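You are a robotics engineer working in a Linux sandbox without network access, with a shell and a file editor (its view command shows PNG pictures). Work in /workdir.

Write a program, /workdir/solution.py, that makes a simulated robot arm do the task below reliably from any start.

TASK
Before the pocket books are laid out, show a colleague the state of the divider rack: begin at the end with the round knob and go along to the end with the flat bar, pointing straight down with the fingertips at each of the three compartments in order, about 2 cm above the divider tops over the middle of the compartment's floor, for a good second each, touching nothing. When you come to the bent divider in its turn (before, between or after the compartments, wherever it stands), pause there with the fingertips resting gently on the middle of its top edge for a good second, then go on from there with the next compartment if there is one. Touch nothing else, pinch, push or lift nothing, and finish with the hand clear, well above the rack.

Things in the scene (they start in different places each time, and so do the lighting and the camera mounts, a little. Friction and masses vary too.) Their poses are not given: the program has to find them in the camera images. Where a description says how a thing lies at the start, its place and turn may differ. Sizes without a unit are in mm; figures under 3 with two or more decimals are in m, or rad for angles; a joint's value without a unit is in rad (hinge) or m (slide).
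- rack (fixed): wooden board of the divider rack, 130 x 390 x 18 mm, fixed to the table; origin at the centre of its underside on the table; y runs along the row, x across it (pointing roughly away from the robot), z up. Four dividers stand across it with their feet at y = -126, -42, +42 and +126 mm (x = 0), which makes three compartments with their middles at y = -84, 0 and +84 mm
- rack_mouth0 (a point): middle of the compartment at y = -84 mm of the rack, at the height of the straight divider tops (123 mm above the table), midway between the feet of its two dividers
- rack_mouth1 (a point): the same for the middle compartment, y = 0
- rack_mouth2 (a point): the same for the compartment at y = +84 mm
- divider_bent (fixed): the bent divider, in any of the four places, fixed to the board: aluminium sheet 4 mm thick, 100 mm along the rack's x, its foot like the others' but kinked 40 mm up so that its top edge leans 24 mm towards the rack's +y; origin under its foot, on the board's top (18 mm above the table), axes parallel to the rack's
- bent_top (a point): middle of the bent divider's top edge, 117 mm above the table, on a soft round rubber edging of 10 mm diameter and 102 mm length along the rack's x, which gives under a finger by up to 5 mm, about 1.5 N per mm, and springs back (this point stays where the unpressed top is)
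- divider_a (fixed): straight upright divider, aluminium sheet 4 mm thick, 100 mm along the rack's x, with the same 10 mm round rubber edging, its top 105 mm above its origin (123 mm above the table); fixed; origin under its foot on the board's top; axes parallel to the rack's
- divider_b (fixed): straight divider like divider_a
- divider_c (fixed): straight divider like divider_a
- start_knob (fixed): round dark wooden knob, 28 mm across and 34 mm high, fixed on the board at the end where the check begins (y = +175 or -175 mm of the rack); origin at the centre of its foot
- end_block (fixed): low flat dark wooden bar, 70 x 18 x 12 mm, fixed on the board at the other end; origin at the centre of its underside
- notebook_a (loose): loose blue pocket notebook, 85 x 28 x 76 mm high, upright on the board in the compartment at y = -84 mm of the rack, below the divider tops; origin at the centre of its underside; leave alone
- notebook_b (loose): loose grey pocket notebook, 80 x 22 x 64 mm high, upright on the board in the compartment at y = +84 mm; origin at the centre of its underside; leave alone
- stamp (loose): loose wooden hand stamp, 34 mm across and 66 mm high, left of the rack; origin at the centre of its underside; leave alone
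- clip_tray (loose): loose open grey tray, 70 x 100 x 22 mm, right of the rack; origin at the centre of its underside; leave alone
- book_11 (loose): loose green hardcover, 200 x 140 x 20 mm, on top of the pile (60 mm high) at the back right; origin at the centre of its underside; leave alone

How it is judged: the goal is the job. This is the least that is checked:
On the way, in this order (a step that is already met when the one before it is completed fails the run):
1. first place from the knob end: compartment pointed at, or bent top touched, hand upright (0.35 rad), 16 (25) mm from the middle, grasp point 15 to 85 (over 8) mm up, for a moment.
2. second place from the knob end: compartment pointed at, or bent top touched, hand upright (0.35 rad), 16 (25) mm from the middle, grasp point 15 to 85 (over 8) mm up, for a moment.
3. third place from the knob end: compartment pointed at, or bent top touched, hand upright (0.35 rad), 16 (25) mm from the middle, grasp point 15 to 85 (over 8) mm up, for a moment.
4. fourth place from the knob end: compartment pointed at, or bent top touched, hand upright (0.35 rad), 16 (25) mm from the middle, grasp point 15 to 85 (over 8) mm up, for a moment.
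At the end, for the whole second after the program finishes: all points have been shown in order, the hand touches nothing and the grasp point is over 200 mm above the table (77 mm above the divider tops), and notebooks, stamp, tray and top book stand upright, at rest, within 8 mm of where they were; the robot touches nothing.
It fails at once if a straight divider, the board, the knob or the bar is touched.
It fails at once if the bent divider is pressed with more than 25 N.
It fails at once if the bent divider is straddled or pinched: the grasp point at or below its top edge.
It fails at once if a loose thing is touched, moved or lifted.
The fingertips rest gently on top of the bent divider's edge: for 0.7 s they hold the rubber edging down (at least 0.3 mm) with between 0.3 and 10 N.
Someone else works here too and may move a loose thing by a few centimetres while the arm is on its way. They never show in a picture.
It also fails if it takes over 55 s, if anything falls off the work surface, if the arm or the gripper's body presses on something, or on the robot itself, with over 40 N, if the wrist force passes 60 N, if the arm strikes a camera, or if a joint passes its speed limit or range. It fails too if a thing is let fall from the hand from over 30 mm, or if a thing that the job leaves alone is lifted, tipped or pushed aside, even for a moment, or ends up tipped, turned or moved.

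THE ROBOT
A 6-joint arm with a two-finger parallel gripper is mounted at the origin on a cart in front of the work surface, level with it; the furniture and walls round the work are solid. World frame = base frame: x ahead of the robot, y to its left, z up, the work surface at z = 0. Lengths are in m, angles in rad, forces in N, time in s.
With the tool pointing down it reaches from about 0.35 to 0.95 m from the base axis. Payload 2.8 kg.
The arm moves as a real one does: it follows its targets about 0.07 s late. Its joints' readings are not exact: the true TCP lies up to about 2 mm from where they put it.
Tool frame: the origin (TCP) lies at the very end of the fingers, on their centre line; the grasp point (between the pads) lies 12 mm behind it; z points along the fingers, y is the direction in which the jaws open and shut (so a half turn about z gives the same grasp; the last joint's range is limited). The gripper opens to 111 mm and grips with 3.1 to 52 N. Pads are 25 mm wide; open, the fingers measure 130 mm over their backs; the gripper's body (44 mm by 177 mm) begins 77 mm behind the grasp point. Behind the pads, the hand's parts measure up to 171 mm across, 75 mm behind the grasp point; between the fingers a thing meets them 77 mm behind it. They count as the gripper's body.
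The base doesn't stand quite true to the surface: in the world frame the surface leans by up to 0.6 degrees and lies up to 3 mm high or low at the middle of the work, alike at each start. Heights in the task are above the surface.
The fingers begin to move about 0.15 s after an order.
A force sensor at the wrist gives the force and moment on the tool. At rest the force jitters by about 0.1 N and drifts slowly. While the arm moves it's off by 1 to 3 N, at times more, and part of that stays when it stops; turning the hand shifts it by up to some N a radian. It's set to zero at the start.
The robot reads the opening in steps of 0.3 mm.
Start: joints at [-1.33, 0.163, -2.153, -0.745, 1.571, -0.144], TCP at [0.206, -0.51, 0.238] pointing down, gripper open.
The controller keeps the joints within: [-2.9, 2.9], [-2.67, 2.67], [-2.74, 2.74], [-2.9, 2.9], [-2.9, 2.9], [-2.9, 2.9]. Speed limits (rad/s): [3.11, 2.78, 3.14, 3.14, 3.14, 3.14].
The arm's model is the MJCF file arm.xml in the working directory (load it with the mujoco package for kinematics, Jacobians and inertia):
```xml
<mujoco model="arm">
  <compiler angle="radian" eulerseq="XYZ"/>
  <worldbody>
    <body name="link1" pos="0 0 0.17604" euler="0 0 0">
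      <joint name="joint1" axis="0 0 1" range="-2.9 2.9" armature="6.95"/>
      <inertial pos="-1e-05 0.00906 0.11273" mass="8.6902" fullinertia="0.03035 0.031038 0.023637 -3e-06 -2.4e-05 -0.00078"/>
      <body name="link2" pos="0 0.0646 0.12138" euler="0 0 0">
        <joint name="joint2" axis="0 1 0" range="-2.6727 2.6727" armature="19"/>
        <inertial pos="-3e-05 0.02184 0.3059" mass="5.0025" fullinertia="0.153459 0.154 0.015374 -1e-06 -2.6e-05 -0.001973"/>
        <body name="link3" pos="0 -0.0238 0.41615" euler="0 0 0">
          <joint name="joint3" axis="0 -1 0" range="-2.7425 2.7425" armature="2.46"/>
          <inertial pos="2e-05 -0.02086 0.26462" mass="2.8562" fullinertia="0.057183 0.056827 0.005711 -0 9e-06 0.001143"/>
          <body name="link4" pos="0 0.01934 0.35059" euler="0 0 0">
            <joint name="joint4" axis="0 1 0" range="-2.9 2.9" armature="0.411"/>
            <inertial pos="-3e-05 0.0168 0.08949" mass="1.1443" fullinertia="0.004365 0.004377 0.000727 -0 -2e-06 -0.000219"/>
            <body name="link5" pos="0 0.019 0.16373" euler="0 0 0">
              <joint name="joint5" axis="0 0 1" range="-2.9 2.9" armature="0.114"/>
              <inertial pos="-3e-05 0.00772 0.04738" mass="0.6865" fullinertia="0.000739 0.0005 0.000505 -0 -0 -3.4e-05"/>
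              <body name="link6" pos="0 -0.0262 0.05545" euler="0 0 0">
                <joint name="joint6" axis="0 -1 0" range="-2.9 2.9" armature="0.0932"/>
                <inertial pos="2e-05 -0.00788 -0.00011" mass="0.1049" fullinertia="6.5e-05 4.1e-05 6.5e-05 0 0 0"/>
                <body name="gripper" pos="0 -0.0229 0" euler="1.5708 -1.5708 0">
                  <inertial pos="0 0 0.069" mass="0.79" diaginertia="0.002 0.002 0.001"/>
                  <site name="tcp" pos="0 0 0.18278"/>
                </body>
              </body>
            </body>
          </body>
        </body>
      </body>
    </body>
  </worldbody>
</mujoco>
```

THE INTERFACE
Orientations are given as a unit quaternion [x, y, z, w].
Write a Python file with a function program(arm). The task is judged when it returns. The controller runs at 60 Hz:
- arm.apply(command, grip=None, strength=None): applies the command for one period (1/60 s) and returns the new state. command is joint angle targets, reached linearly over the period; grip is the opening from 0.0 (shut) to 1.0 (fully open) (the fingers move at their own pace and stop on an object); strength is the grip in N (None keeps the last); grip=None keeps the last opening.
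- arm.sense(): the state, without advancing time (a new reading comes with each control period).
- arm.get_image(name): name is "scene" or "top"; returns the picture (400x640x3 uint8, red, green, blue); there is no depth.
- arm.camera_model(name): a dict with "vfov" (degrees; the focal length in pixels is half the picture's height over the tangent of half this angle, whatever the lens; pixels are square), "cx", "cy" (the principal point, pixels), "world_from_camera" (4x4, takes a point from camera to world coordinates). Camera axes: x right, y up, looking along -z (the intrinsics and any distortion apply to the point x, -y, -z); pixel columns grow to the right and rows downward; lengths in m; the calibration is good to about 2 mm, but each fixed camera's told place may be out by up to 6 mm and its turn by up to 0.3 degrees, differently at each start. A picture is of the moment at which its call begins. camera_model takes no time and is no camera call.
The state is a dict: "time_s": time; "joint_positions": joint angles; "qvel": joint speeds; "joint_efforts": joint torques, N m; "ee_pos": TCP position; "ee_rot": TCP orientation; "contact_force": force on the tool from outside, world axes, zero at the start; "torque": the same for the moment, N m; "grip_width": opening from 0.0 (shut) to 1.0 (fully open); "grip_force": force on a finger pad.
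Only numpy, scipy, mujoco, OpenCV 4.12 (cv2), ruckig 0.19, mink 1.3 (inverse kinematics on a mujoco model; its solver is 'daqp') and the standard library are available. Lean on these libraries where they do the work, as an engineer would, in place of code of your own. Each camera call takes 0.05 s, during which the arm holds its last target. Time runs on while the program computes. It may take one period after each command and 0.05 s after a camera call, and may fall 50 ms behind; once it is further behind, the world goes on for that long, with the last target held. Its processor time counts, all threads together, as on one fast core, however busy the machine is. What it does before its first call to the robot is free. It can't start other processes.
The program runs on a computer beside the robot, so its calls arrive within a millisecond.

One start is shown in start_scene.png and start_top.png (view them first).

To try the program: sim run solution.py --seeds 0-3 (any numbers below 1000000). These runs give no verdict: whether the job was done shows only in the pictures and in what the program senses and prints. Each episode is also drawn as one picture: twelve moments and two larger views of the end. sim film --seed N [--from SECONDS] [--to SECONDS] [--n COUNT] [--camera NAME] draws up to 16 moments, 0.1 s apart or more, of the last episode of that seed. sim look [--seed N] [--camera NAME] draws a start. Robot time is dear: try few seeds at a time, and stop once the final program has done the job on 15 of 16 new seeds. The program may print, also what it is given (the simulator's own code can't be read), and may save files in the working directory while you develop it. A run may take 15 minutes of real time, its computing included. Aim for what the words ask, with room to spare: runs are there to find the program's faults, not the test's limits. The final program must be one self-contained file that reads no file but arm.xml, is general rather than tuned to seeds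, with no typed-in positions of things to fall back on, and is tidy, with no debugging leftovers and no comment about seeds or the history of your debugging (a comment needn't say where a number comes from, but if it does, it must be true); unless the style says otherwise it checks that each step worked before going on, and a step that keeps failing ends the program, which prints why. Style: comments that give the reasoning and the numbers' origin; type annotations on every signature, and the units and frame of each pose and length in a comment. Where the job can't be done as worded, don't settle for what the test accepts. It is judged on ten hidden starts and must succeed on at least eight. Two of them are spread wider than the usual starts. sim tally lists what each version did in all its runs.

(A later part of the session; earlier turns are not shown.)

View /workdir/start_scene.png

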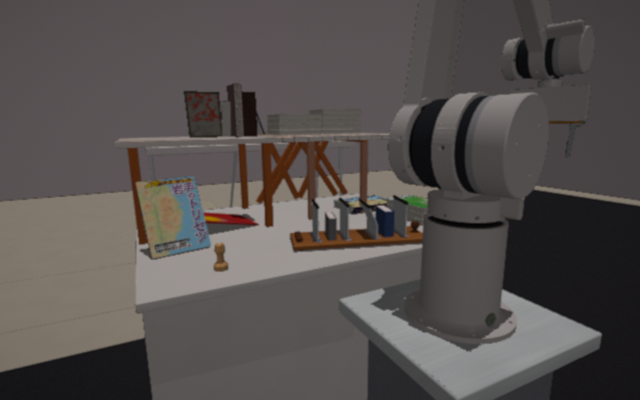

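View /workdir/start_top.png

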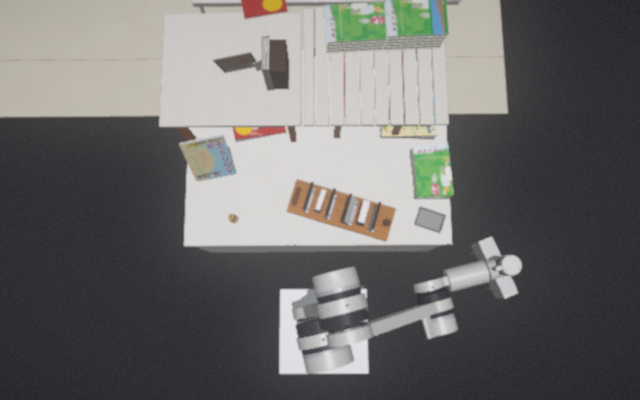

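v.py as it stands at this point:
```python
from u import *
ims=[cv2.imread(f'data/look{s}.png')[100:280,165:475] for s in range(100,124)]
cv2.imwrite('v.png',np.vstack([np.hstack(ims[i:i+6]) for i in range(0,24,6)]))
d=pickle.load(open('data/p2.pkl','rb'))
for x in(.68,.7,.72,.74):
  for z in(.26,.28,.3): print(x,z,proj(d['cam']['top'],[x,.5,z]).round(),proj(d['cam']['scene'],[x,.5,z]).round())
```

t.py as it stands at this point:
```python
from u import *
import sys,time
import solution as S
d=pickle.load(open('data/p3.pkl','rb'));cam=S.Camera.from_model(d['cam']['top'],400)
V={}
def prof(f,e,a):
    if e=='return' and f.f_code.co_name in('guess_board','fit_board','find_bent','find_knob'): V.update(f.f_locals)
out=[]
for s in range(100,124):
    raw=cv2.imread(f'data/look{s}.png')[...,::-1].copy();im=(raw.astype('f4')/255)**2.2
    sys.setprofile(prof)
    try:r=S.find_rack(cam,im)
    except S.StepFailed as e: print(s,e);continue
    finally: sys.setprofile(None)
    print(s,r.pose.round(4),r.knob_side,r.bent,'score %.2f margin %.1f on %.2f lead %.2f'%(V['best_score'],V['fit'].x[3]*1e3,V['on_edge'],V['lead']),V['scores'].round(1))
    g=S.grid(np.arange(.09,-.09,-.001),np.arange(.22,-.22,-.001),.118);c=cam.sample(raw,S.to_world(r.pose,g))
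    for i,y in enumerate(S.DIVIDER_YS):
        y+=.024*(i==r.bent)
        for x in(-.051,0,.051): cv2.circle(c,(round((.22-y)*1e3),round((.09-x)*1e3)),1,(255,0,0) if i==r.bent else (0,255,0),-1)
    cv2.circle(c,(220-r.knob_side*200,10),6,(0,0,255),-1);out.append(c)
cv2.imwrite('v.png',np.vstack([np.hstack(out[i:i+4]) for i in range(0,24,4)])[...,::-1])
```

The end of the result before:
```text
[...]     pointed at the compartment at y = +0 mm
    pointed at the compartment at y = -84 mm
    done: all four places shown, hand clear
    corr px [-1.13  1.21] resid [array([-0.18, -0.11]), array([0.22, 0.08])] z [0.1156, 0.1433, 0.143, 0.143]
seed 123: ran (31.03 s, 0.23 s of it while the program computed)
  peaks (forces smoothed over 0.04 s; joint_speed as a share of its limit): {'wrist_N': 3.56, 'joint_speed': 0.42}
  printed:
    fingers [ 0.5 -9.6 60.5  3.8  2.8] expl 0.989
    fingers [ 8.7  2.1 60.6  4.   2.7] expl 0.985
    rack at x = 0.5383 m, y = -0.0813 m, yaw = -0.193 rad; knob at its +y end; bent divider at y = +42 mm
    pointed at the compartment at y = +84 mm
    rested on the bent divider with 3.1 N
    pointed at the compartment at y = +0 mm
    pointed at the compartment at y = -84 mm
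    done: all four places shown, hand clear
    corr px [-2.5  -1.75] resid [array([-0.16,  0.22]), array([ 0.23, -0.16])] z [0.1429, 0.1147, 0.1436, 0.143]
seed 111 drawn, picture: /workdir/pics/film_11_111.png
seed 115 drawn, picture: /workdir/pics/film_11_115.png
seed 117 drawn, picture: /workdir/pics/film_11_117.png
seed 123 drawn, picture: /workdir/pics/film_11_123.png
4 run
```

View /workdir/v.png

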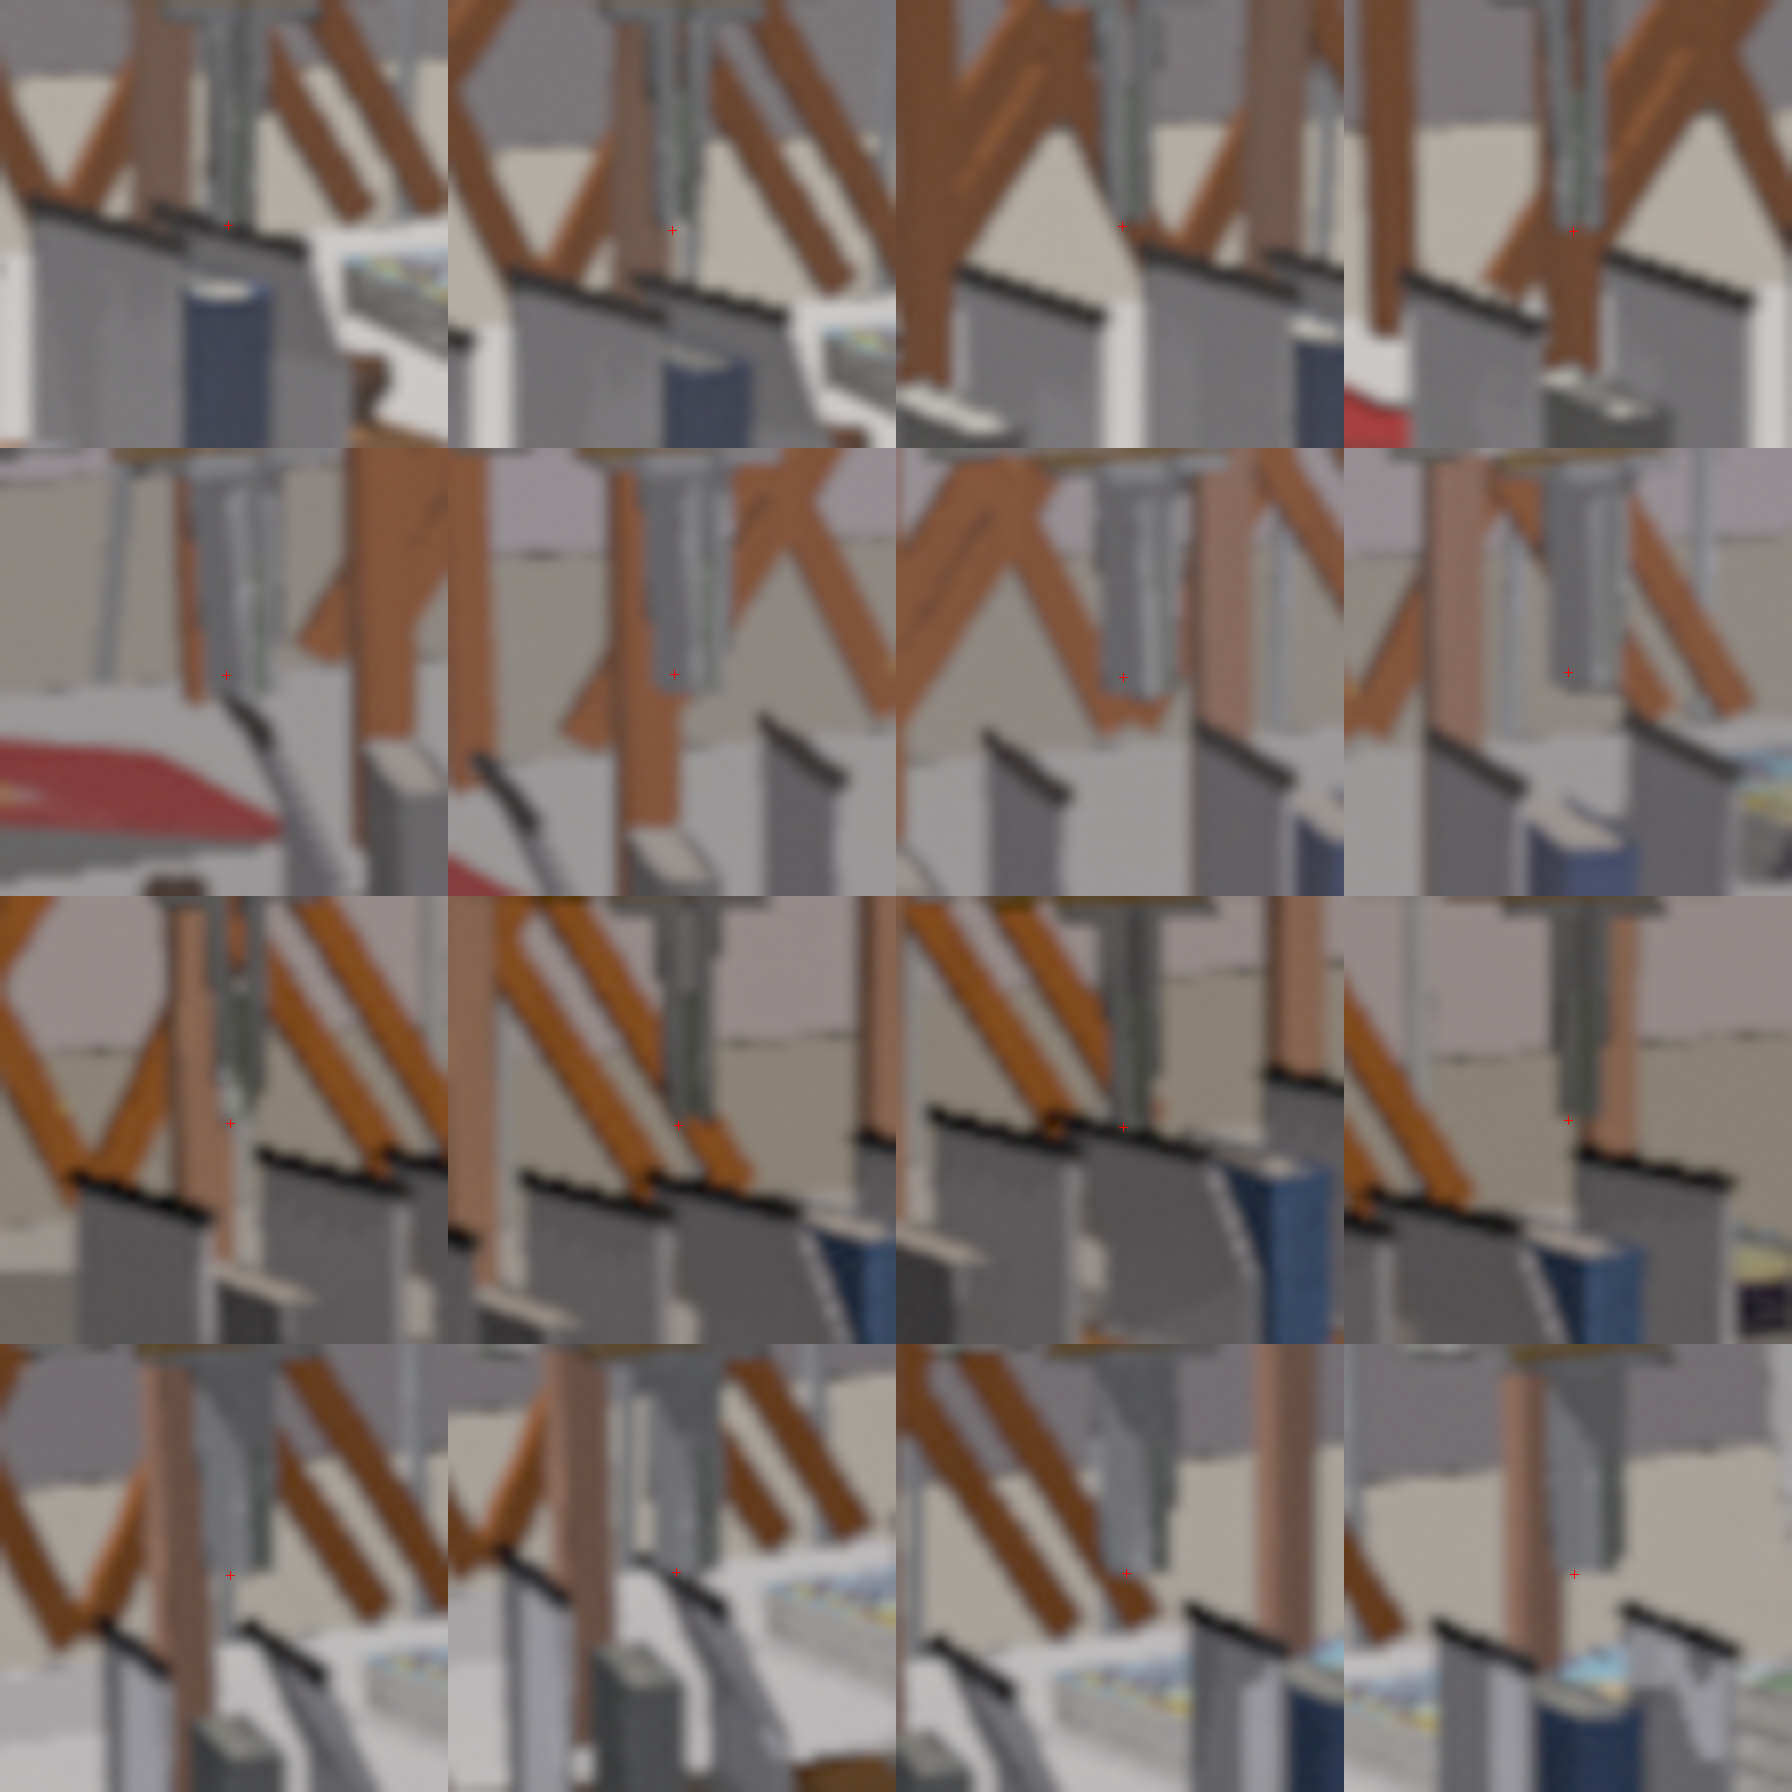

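```bash
cd /workdir; sim run solution.py --seeds 5000-5003 | tee final.log | grep -v drawn; sim run solution.py --seeds 5004-5007 | tee -a final.log | grep -v drawn
```

```text
seed 5000: ran (30.33 s, 0.2 s of it while the program computed)
  peaks (forces smoothed over 0.04 s; joint_speed as a share of its limit): {'wrist_N': 3.6, 'joint_speed': 0.42}
  printed:
    rack at x = 0.5005 m, y = 0.0976 m, yaw = -0.289 rad; knob at its +y end; bent divider at y = -42 mm
    pointed at the compartment at y = +84 mm
    pointed at the compartment at y = +0 mm
    rested on the bent divider with 2.8 N
    pointed at the compartment at y = -84 mm
    done: all four places shown, hand clear
seed 5001: ran (30.48 s, 0.2 s of it while the program computed)
  peaks (forces smoothed over 0.04 s; joint_speed as a share of its limit): {'wrist_N': 3.43, 'joint_speed': 0.42}
  printed:
    rack at x = 0.4323 m, y = 0.0992 m, yaw = 0.049 rad; knob at its -y end; bent divider at y = -42 mm
    pointed at the compartment at y = -84 mm
    rested on the bent divider with 2.7 N
    pointed at the compartment at y = +0 mm
    pointed at the compartment at y = +84 mm
    done: all four places shown, hand clear
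seed 5002: ran (30.66 s, 0.21 s of it while the program computed)
  peaks (forces smoothed over 0.04 s; joint_speed as a share of its limit): {'wrist_N': 3.85, 'joint_speed': 0.42}
  printed:
    rack at x = 0.5463 m, y = 0.0698 m, yaw = -0.203 rad; knob at its -y end; bent divider at y = +42 mm
    pointed at the compartment at y = -84 mm
    pointed at the compartment at y = +0 mm
    rested on the bent divider with 3.0 N
    pointed at the compartment at y = +84 mm
    done: all four places shown, hand clear
seed 5003: ran (31.05 s, 0.2 s of it while the program computed)
  peaks (forces smoothed over 0.04 s; joint_speed as a share of its limit): {'wrist_N': 4.05, 'joint_speed': 0.42}
  printed:
    rack at x = 0.4582 m, y = 0.0526 m, yaw = -0.129 rad; knob at its -y end; bent divider at y = +126 mm
    pointed at the compartment at y = -84 mm
    pointed at the compartment at y = +0 mm
    pointed at the compartment at y = +84 mm
    rested on the bent divider with 2.9 N
    done: all four places shown, hand clear
4 run
seed 5004: ran (31.65 s, 0.3 s of it while the program computed)
  peaks (forces smoothed over 0.04 s; joint_speed as a share of its limit): {'wrist_N': 4.29, 'joint_speed': 0.42}
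  printed:
    rack at x = 0.5222 m, y = -0.0542 m, yaw = 0.082 rad; knob at its -y end; bent divider at y = -42 mm
    pointed at the compartment at y = -84 mm
    rested on the bent divider with 3.0 N
    pointed at the compartment at y = +0 mm
    pointed at the compartment at y = +84 mm
    done: all four places shown, hand clear
seed 5005: ran (31.6 s, 0.22 s of it while the program computed)
  peaks (forces smoothed over 0.04 s; joint_speed as a share of its limit): {'wrist_N': 3.31, 'joint_speed': 0.42}
  printed:
    rack at x = 0.4914 m, y = -0.0931 m, yaw = 0.041 rad; knob at its -y end; bent divider at y = +42 mm
    pointed at the compartment at y = -84 mm
    pointed at the compartment at y = +0 mm
    rested on the bent divider with 2.7 N
    pointed at the compartment at y = +84 mm
    done: all four places shown, hand clear
seed 5006: ran (30.09 s, 0.21 s of it while the program computed)
  peaks (forces smoothed over 0.04 s; joint_speed as a share of its limit): {'wrist_N': 4.58, 'joint_speed': 0.42}
  printed:
    rack at x = 0.4769 m, y = 0.1098 m, yaw = -0.036 rad; knob at its +y end; bent divider at y = +42 mm
    pointed at the compartment at y = +84 mm
    rested on the bent divider with 3.1 N
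    pointed at the compartment at y = +0 mm
    pointed at the compartment at y = -84 mm
    done: all four places shown, hand clear
seed 5007: ran (31.62 s, 0.2 s of it while the program computed)
  peaks (forces smoothed over 0.04 s; joint_speed as a share of its limit): {'wrist_N': 3.32, 'joint_speed': 0.42}
  printed:
    rack at x = 0.4231 m, y = -0.0436 m, yaw = 0.033 rad; knob at its -y end; bent divider at y = -126 mm
    rested on the bent divider with 2.7 N
    pointed at the compartment at y = -84 mm
    pointed at the compartment at y = +0 mm
    pointed at the compartment at y = +84 mm
    done: all four places shown, hand clear
4 run
```

```bash
cd /workdir; sim run solution.py --seeds 5008-5011 >> final.log; sim run solution.py --seeds 5012-5015 >> final.log; grep -v -e drawn -e pointed -e printed final.log | tail -42
for s in $(seq 5000 5015); do f=$(sim look --seed $s --camera top | awk '{print $2}'); cp $f data/look$s.png; done
python3 - <<'E'
import cv2,numpy as np,re,glob
log=open('final.log').read();out=[];ends=[]
for s in range(5000,5016):
    m=re.search(rf'seed {s}: ran.*?knob at its (.)y end; bent divider at y = (\S+)',log,re.S)
    c=cv2.resize(cv2.imread(f'data/look{s}.png')[135:255,215:435],None,fx=2.2,fy=2.2,interpolation=cv2.INTER_CUBIC)
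    cv2.putText(c,f"{s} knob {'left' if m[1]=='+' else 'right'}, bent #{[126,42,-42,-126].index(int(m[2]))+1} from left",(5,18),0,.6,(0,0,255),2);out.append(c)
    ends.append(cv2.resize(cv2.imread(glob.glob(f'pics/film_*_{s}.png')[0])[700:1010,640:1080],(484,341)))
cv2.imwrite('v.png',np.vstack([np.hstack(out[i:i+4]) for i in range(0,16,4)]))
cv2.imwrite('v2.png',np.vstack([np.hstack(ends[i:i+4]) for i in range(0,16,4)]))
E
sim tally
```

View /workdir/v.png

View /workdir/v2.png

```text
seed 5008: ran (31.24 s, 0.19 s of it while the program computed)
  peaks (forces smoothed over 0.04 s; joint_speed as a share of its limit): {'wrist_N': 4.35, 'joint_speed': 0.42}
    rack at x = 0.5459 m, y = 0.0249 m, yaw = 0.099 rad; knob at its -y end; bent divider at y = +126 mm
    rested on the bent divider with 2.8 N
    done: all four places shown, hand clear
seed 5009: ran (30.85 s, 0.2 s of it while the program computed)
  peaks (forces smoothed over 0.04 s; joint_speed as a share of its limit): {'wrist_N': 3.77, 'joint_speed': 0.42}
    rack at x = 0.5644 m, y = -0.0408 m, yaw = -0.131 rad; knob at its +y end; bent divider at y = -42 mm
    rested on the bent divider with 2.9 N
    done: all four places shown, hand clear
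seed 5010: ran (30.67 s, 0.22 s of it while the program computed)
  peaks (forces smoothed over 0.04 s; joint_speed as a share of its limit): {'wrist_N': 4.24, 'joint_speed': 0.42}
    rack at x = 0.4925 m, y = -0.0126 m, yaw = -0.264 rad; knob at its +y end; bent divider at y = -126 mm
    rested on the bent divider with 3.0 N
    done: all four places shown, hand clear
seed 5011: ran (31.52 s, 0.21 s of it while the program computed)
  peaks (forces smoothed over 0.04 s; joint_speed as a share of its limit): {'wrist_N': 3.47, 'joint_speed': 0.42}
    rack at x = 0.5508 m, y = -0.0105 m, yaw = -0.182 rad; knob at its -y end; bent divider at y = -126 mm
    rested on the bent divider with 2.9 N
    done: all four places shown, hand clear
4 run
seed 5012: ran (31.46 s, 0.19 s of it while the program computed)
  peaks (forces smoothed over 0.04 s; joint_speed as a share of its limit): {'wrist_N': 3.72, 'joint_speed': 0.42}
    rack at x = 0.5114 m, y = 0.0014 m, yaw = -0.031 rad; knob at its -y end; bent divider at y = -126 mm
    rested on the bent divider with 2.9 N
    done: all four places shown, hand clear
seed 5013: ran (30.55 s, 0.2 s of it while the program computed)
  peaks (forces smoothed over 0.04 s; joint_speed as a share of its limit): {'wrist_N': 3.56, 'joint_speed': 0.42}
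    rack at x = 0.4848 m, y = 0.0394 m, yaw = -0.177 rad; knob at its +y end; bent divider at y = -126 mm
    rested on the bent divider with 3.0 N
    done: all four places shown, hand clear
seed 5014: ran (30.87 s, 0.2 s of it while the program computed)
  peaks (forces smoothed over 0.04 s; joint_speed as a share of its limit): {'wrist_N': 4.36, 'joint_speed': 0.42}
    rack at x = 0.5370 m, y = -0.0072 m, yaw = 0.022 rad; knob at its +y end; bent divider at y = +126 mm
    rested on the bent divider with 3.0 N
    done: all four places shown, hand clear
seed 5015: ran (31.82 s, 0.19 s of it while the program computed)
  peaks (forces smoothed over 0.04 s; joint_speed as a share of its limit): {'wrist_N': 3.86, 'joint_speed': 0.42}
    rack at x = 0.4454 m, y = -0.0125 m, yaw = -0.047 rad; knob at its -y end; bent divider at y = -126 mm
    rested on the bent divider with 2.9 N
    done: all four places shown, hand clear
4 run
version 1, grab.py: 2 runs, on seeds 0-1; peak wrist force 0 N, highest fall 0 mm, largest shift of a thing to be left alone 0 mm
version 2, probe.py: 1 runs, on seeds 2; peak wrist force 1 N, highest fall 0 mm, largest shift of a thing to be left alone 0 mm
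version 3, probe2.py: 1 runs, on seeds 3; peak wrist force 1 N, highest fall 0 mm, largest shift of a thing to be left alone 0 mm
version 4, dev.py: 3 runs, on seeds 105,109,121; peak wrist force 4 N, highest fall 0 mm, largest shift of a thing to be left alone 0 mm
version 5, dev.py: 4 runs, on seeds 111,115,117,123; peak wrist force 5 N, highest fall 0 mm, largest shift of a thing to be left alone 0 mm
version 6, solution.py as it stands: 16 runs, on seeds 5000-5015; peak wrist force 5 N, highest fall 0 mm, largest shift of a thing to be left alone 0 mm
```

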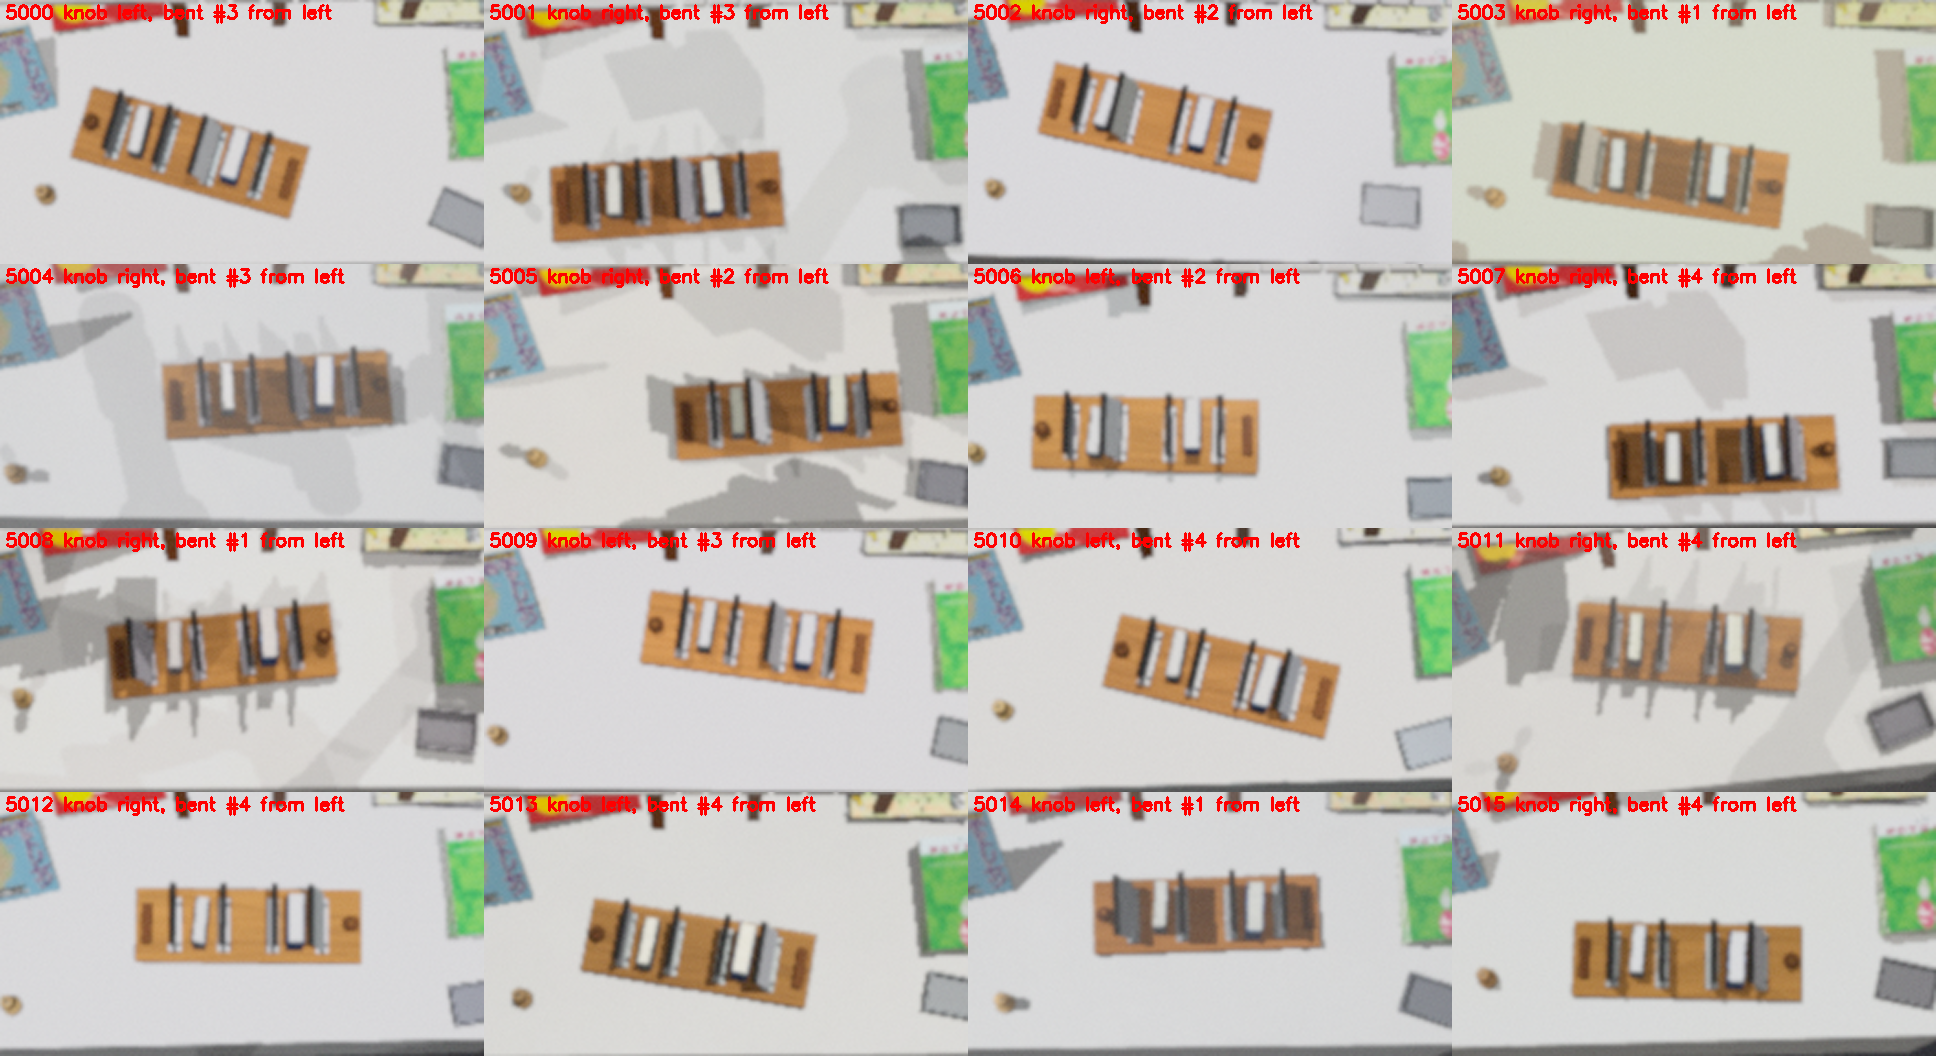

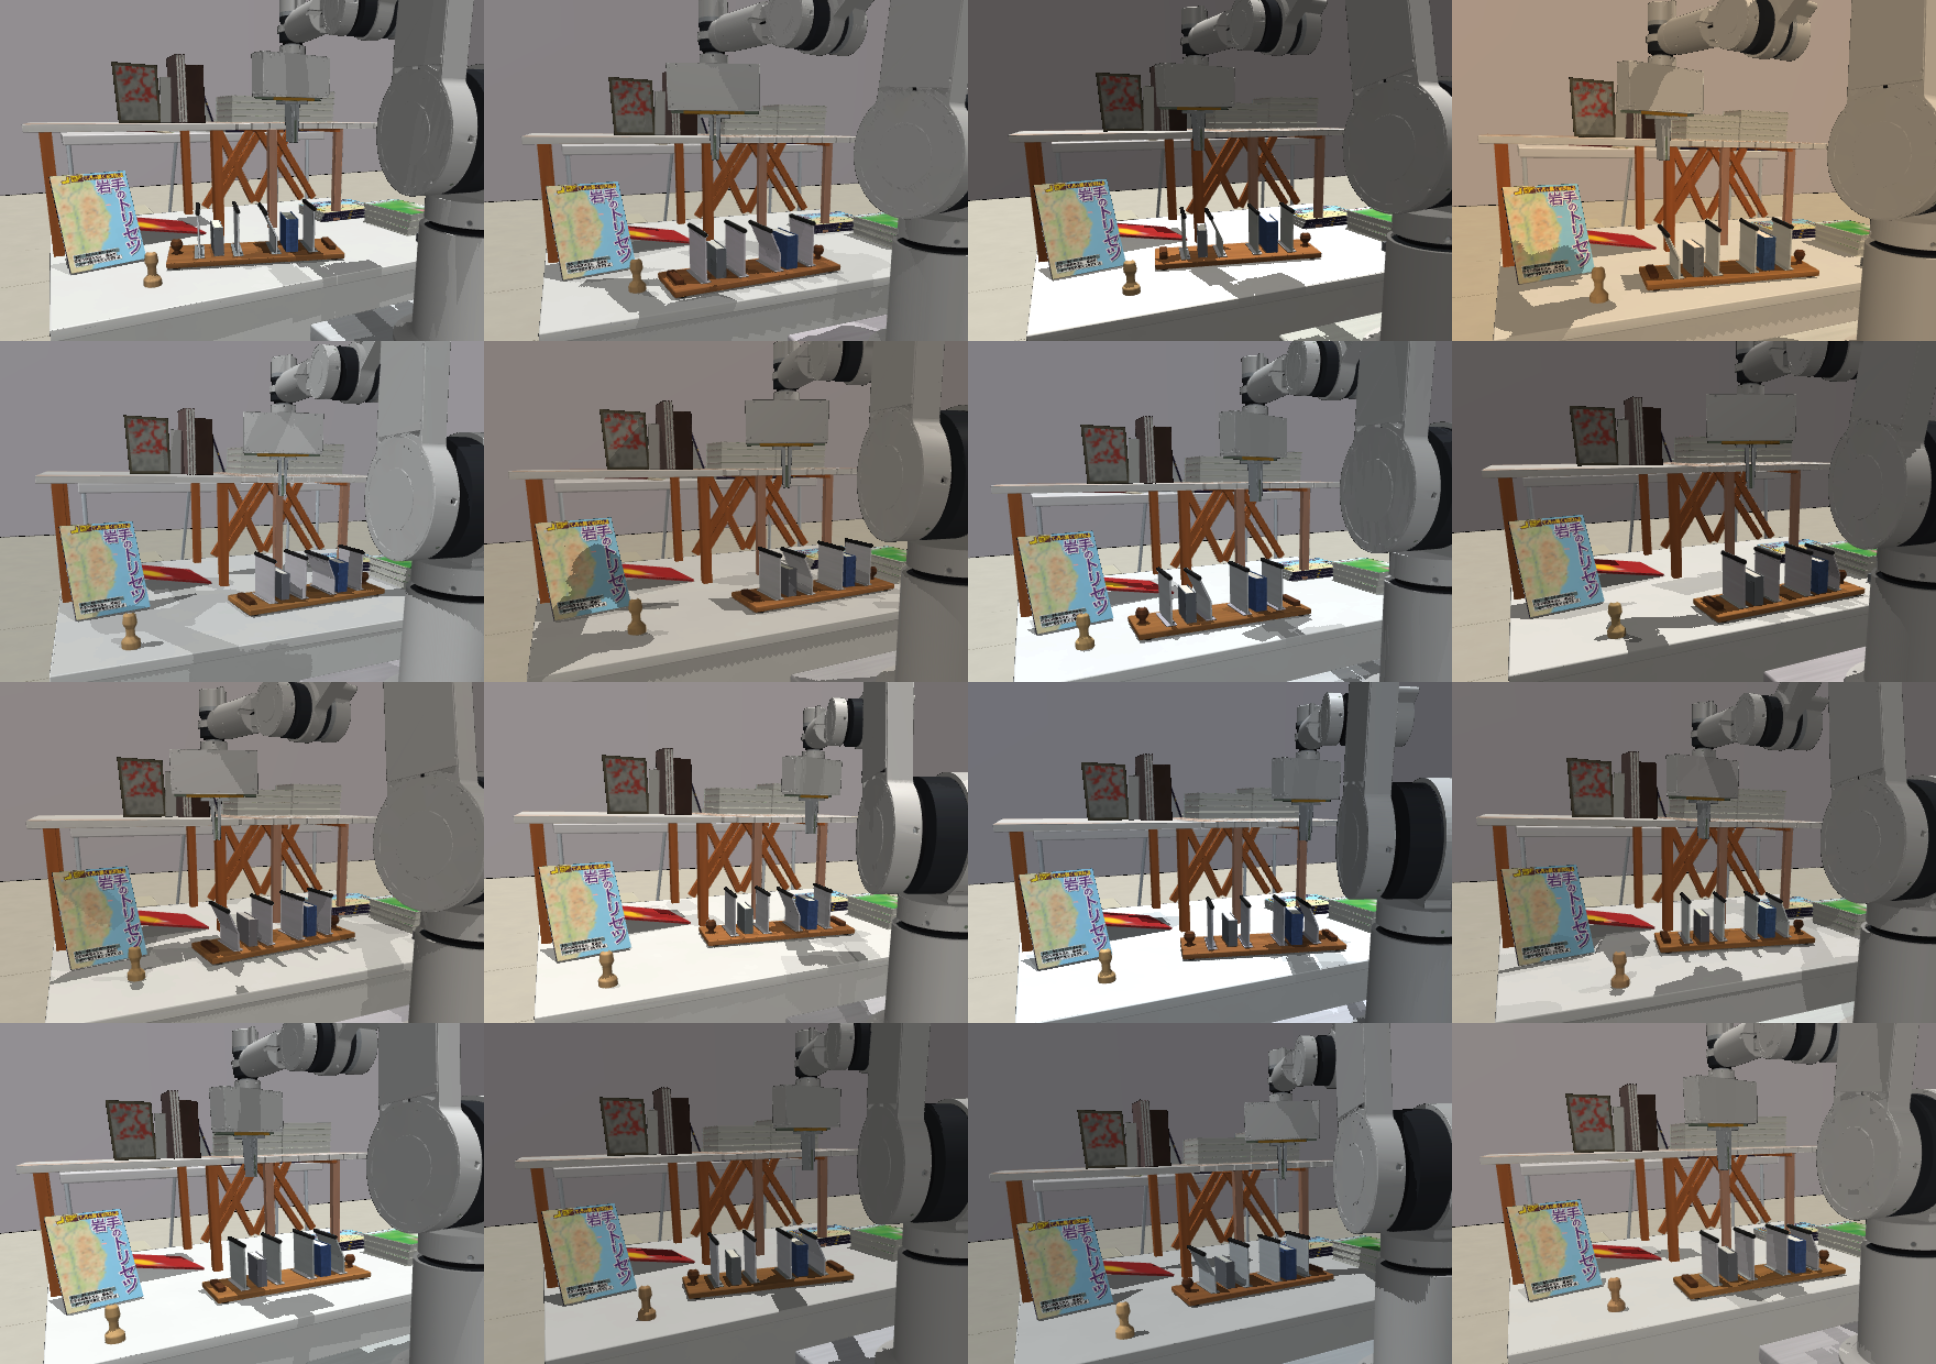

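```bash
cd /workdir; sed -i 's/range(100,124)/range(5000,5016)/; s/range(0,24,4)/range(0,16,4)/' t.py; python3 t.py; grep -c ':.*failed\|stopped' final.log; mkdir -p dev_files; mv data grab.py probe*.py dev.py wrap.py [ufktv].py v?.py v*.png final.log dev_files/; rm -rf __pycache__; ls; sim tally | tail -1
```

```text
5000 [ 0.476   0.0858 -0.2903] 1 1 score 0.76 margin -1.6 on 1.00 lead 1.01 [-2.   1.4 -1.7 -2.3]
5001 [0.4001 0.0986 0.0586] -1 1 score 0.80 margin -0.8 on 1.00 lead -0.84 [-1.   2.1 -1.1 -1.7]
5002 [ 0.5289  0.0902 -0.2384] -1 2 score 0.76 margin -2.4 on 1.00 lead -1.04 [-2.1 -1.9  0.8 -1.1]
5003 [ 0.4357  0.0372 -0.1552] -1 3 score 0.78 margin -0.6 on 0.97 lead -0.78 [-0.9 -0.9 -0.7  0.9]
5004 [ 0.5117 -0.063   0.0583] -1 1 score 0.63 margin -1.4 on 1.00 lead -0.37 [-0.7  0.8 -0.8 -1.1]
5005 [ 0.4737 -0.1086  0.0546] -1 2 score 0.73 margin -1.9 on 1.00 lead -0.74 [-0.8 -1.7  1.5 -1.7]
5006 [ 0.4448  0.1077 -0.0384] 1 2 score 0.75 margin -2.6 on 1.00 lead 0.92 [-1.6 -1.9  1.2 -1.6]
5007 [ 0.4044 -0.0515  0.0312] -1 0 score 0.81 margin -2.3 on 1.00 lead -0.85 [ 2.5 -1.8 -0.9 -1.3]
5008 [0.5265 0.0317 0.0933] -1 3 score 0.79 margin -1.6 on 1.00 lead -0.37 [-2.2 -2.  -1.7  1.6]
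5009 [ 0.5415 -0.0577 -0.1518] 1 1 score 0.78 margin -1.7 on 1.00 lead 0.94 [-1.9  2.  -1.7 -2.4]
5010 [ 0.4822 -0.0231 -0.2487] 1 0 score 0.82 margin -1.6 on 1.00 lead 1.02 [ 2.2 -1.3 -1.5 -2.9]
5011 [ 0.5338  0.0071 -0.0894] -1 0 score 0.72 margin -1.9 on 1.00 lead -0.57 [ 1.2 -1.3 -1.1 -1.3]
5012 [ 0.5065 -0.0145 -0.0227] -1 0 score 0.77 margin -2.3 on 1.00 lead -1.01 [ 2.3 -2.  -1.6 -2.3]
5013 [ 0.4606  0.0438 -0.1808] 1 0 score 0.75 margin -2.2 on 1.00 lead 0.81 [ 2.1 -1.7 -2.  -2.4]
5014 [0.5269 0.0026 0.0202] 1 3 score 0.71 margin -2.2 on 1.00 lead 0.90 [-1.  -1.3 -1.4  0.5]
5015 [ 0.4456  0.0091 -0.0346] -1 0 score 0.83 margin -1.2 on 1.00 lead -1.04 [ 1.8 -1.9 -1.2 -2.2]
0
arm.xml
dev_files
pics
solution.py
start_scene.png
start_top.png
version 6, solution.py as it stands: 16 runs, on seeds 5000-5015; peak wrist force 5 N, highest fall 0 mm, largest shift of a thing to be left alone 0 mm
```

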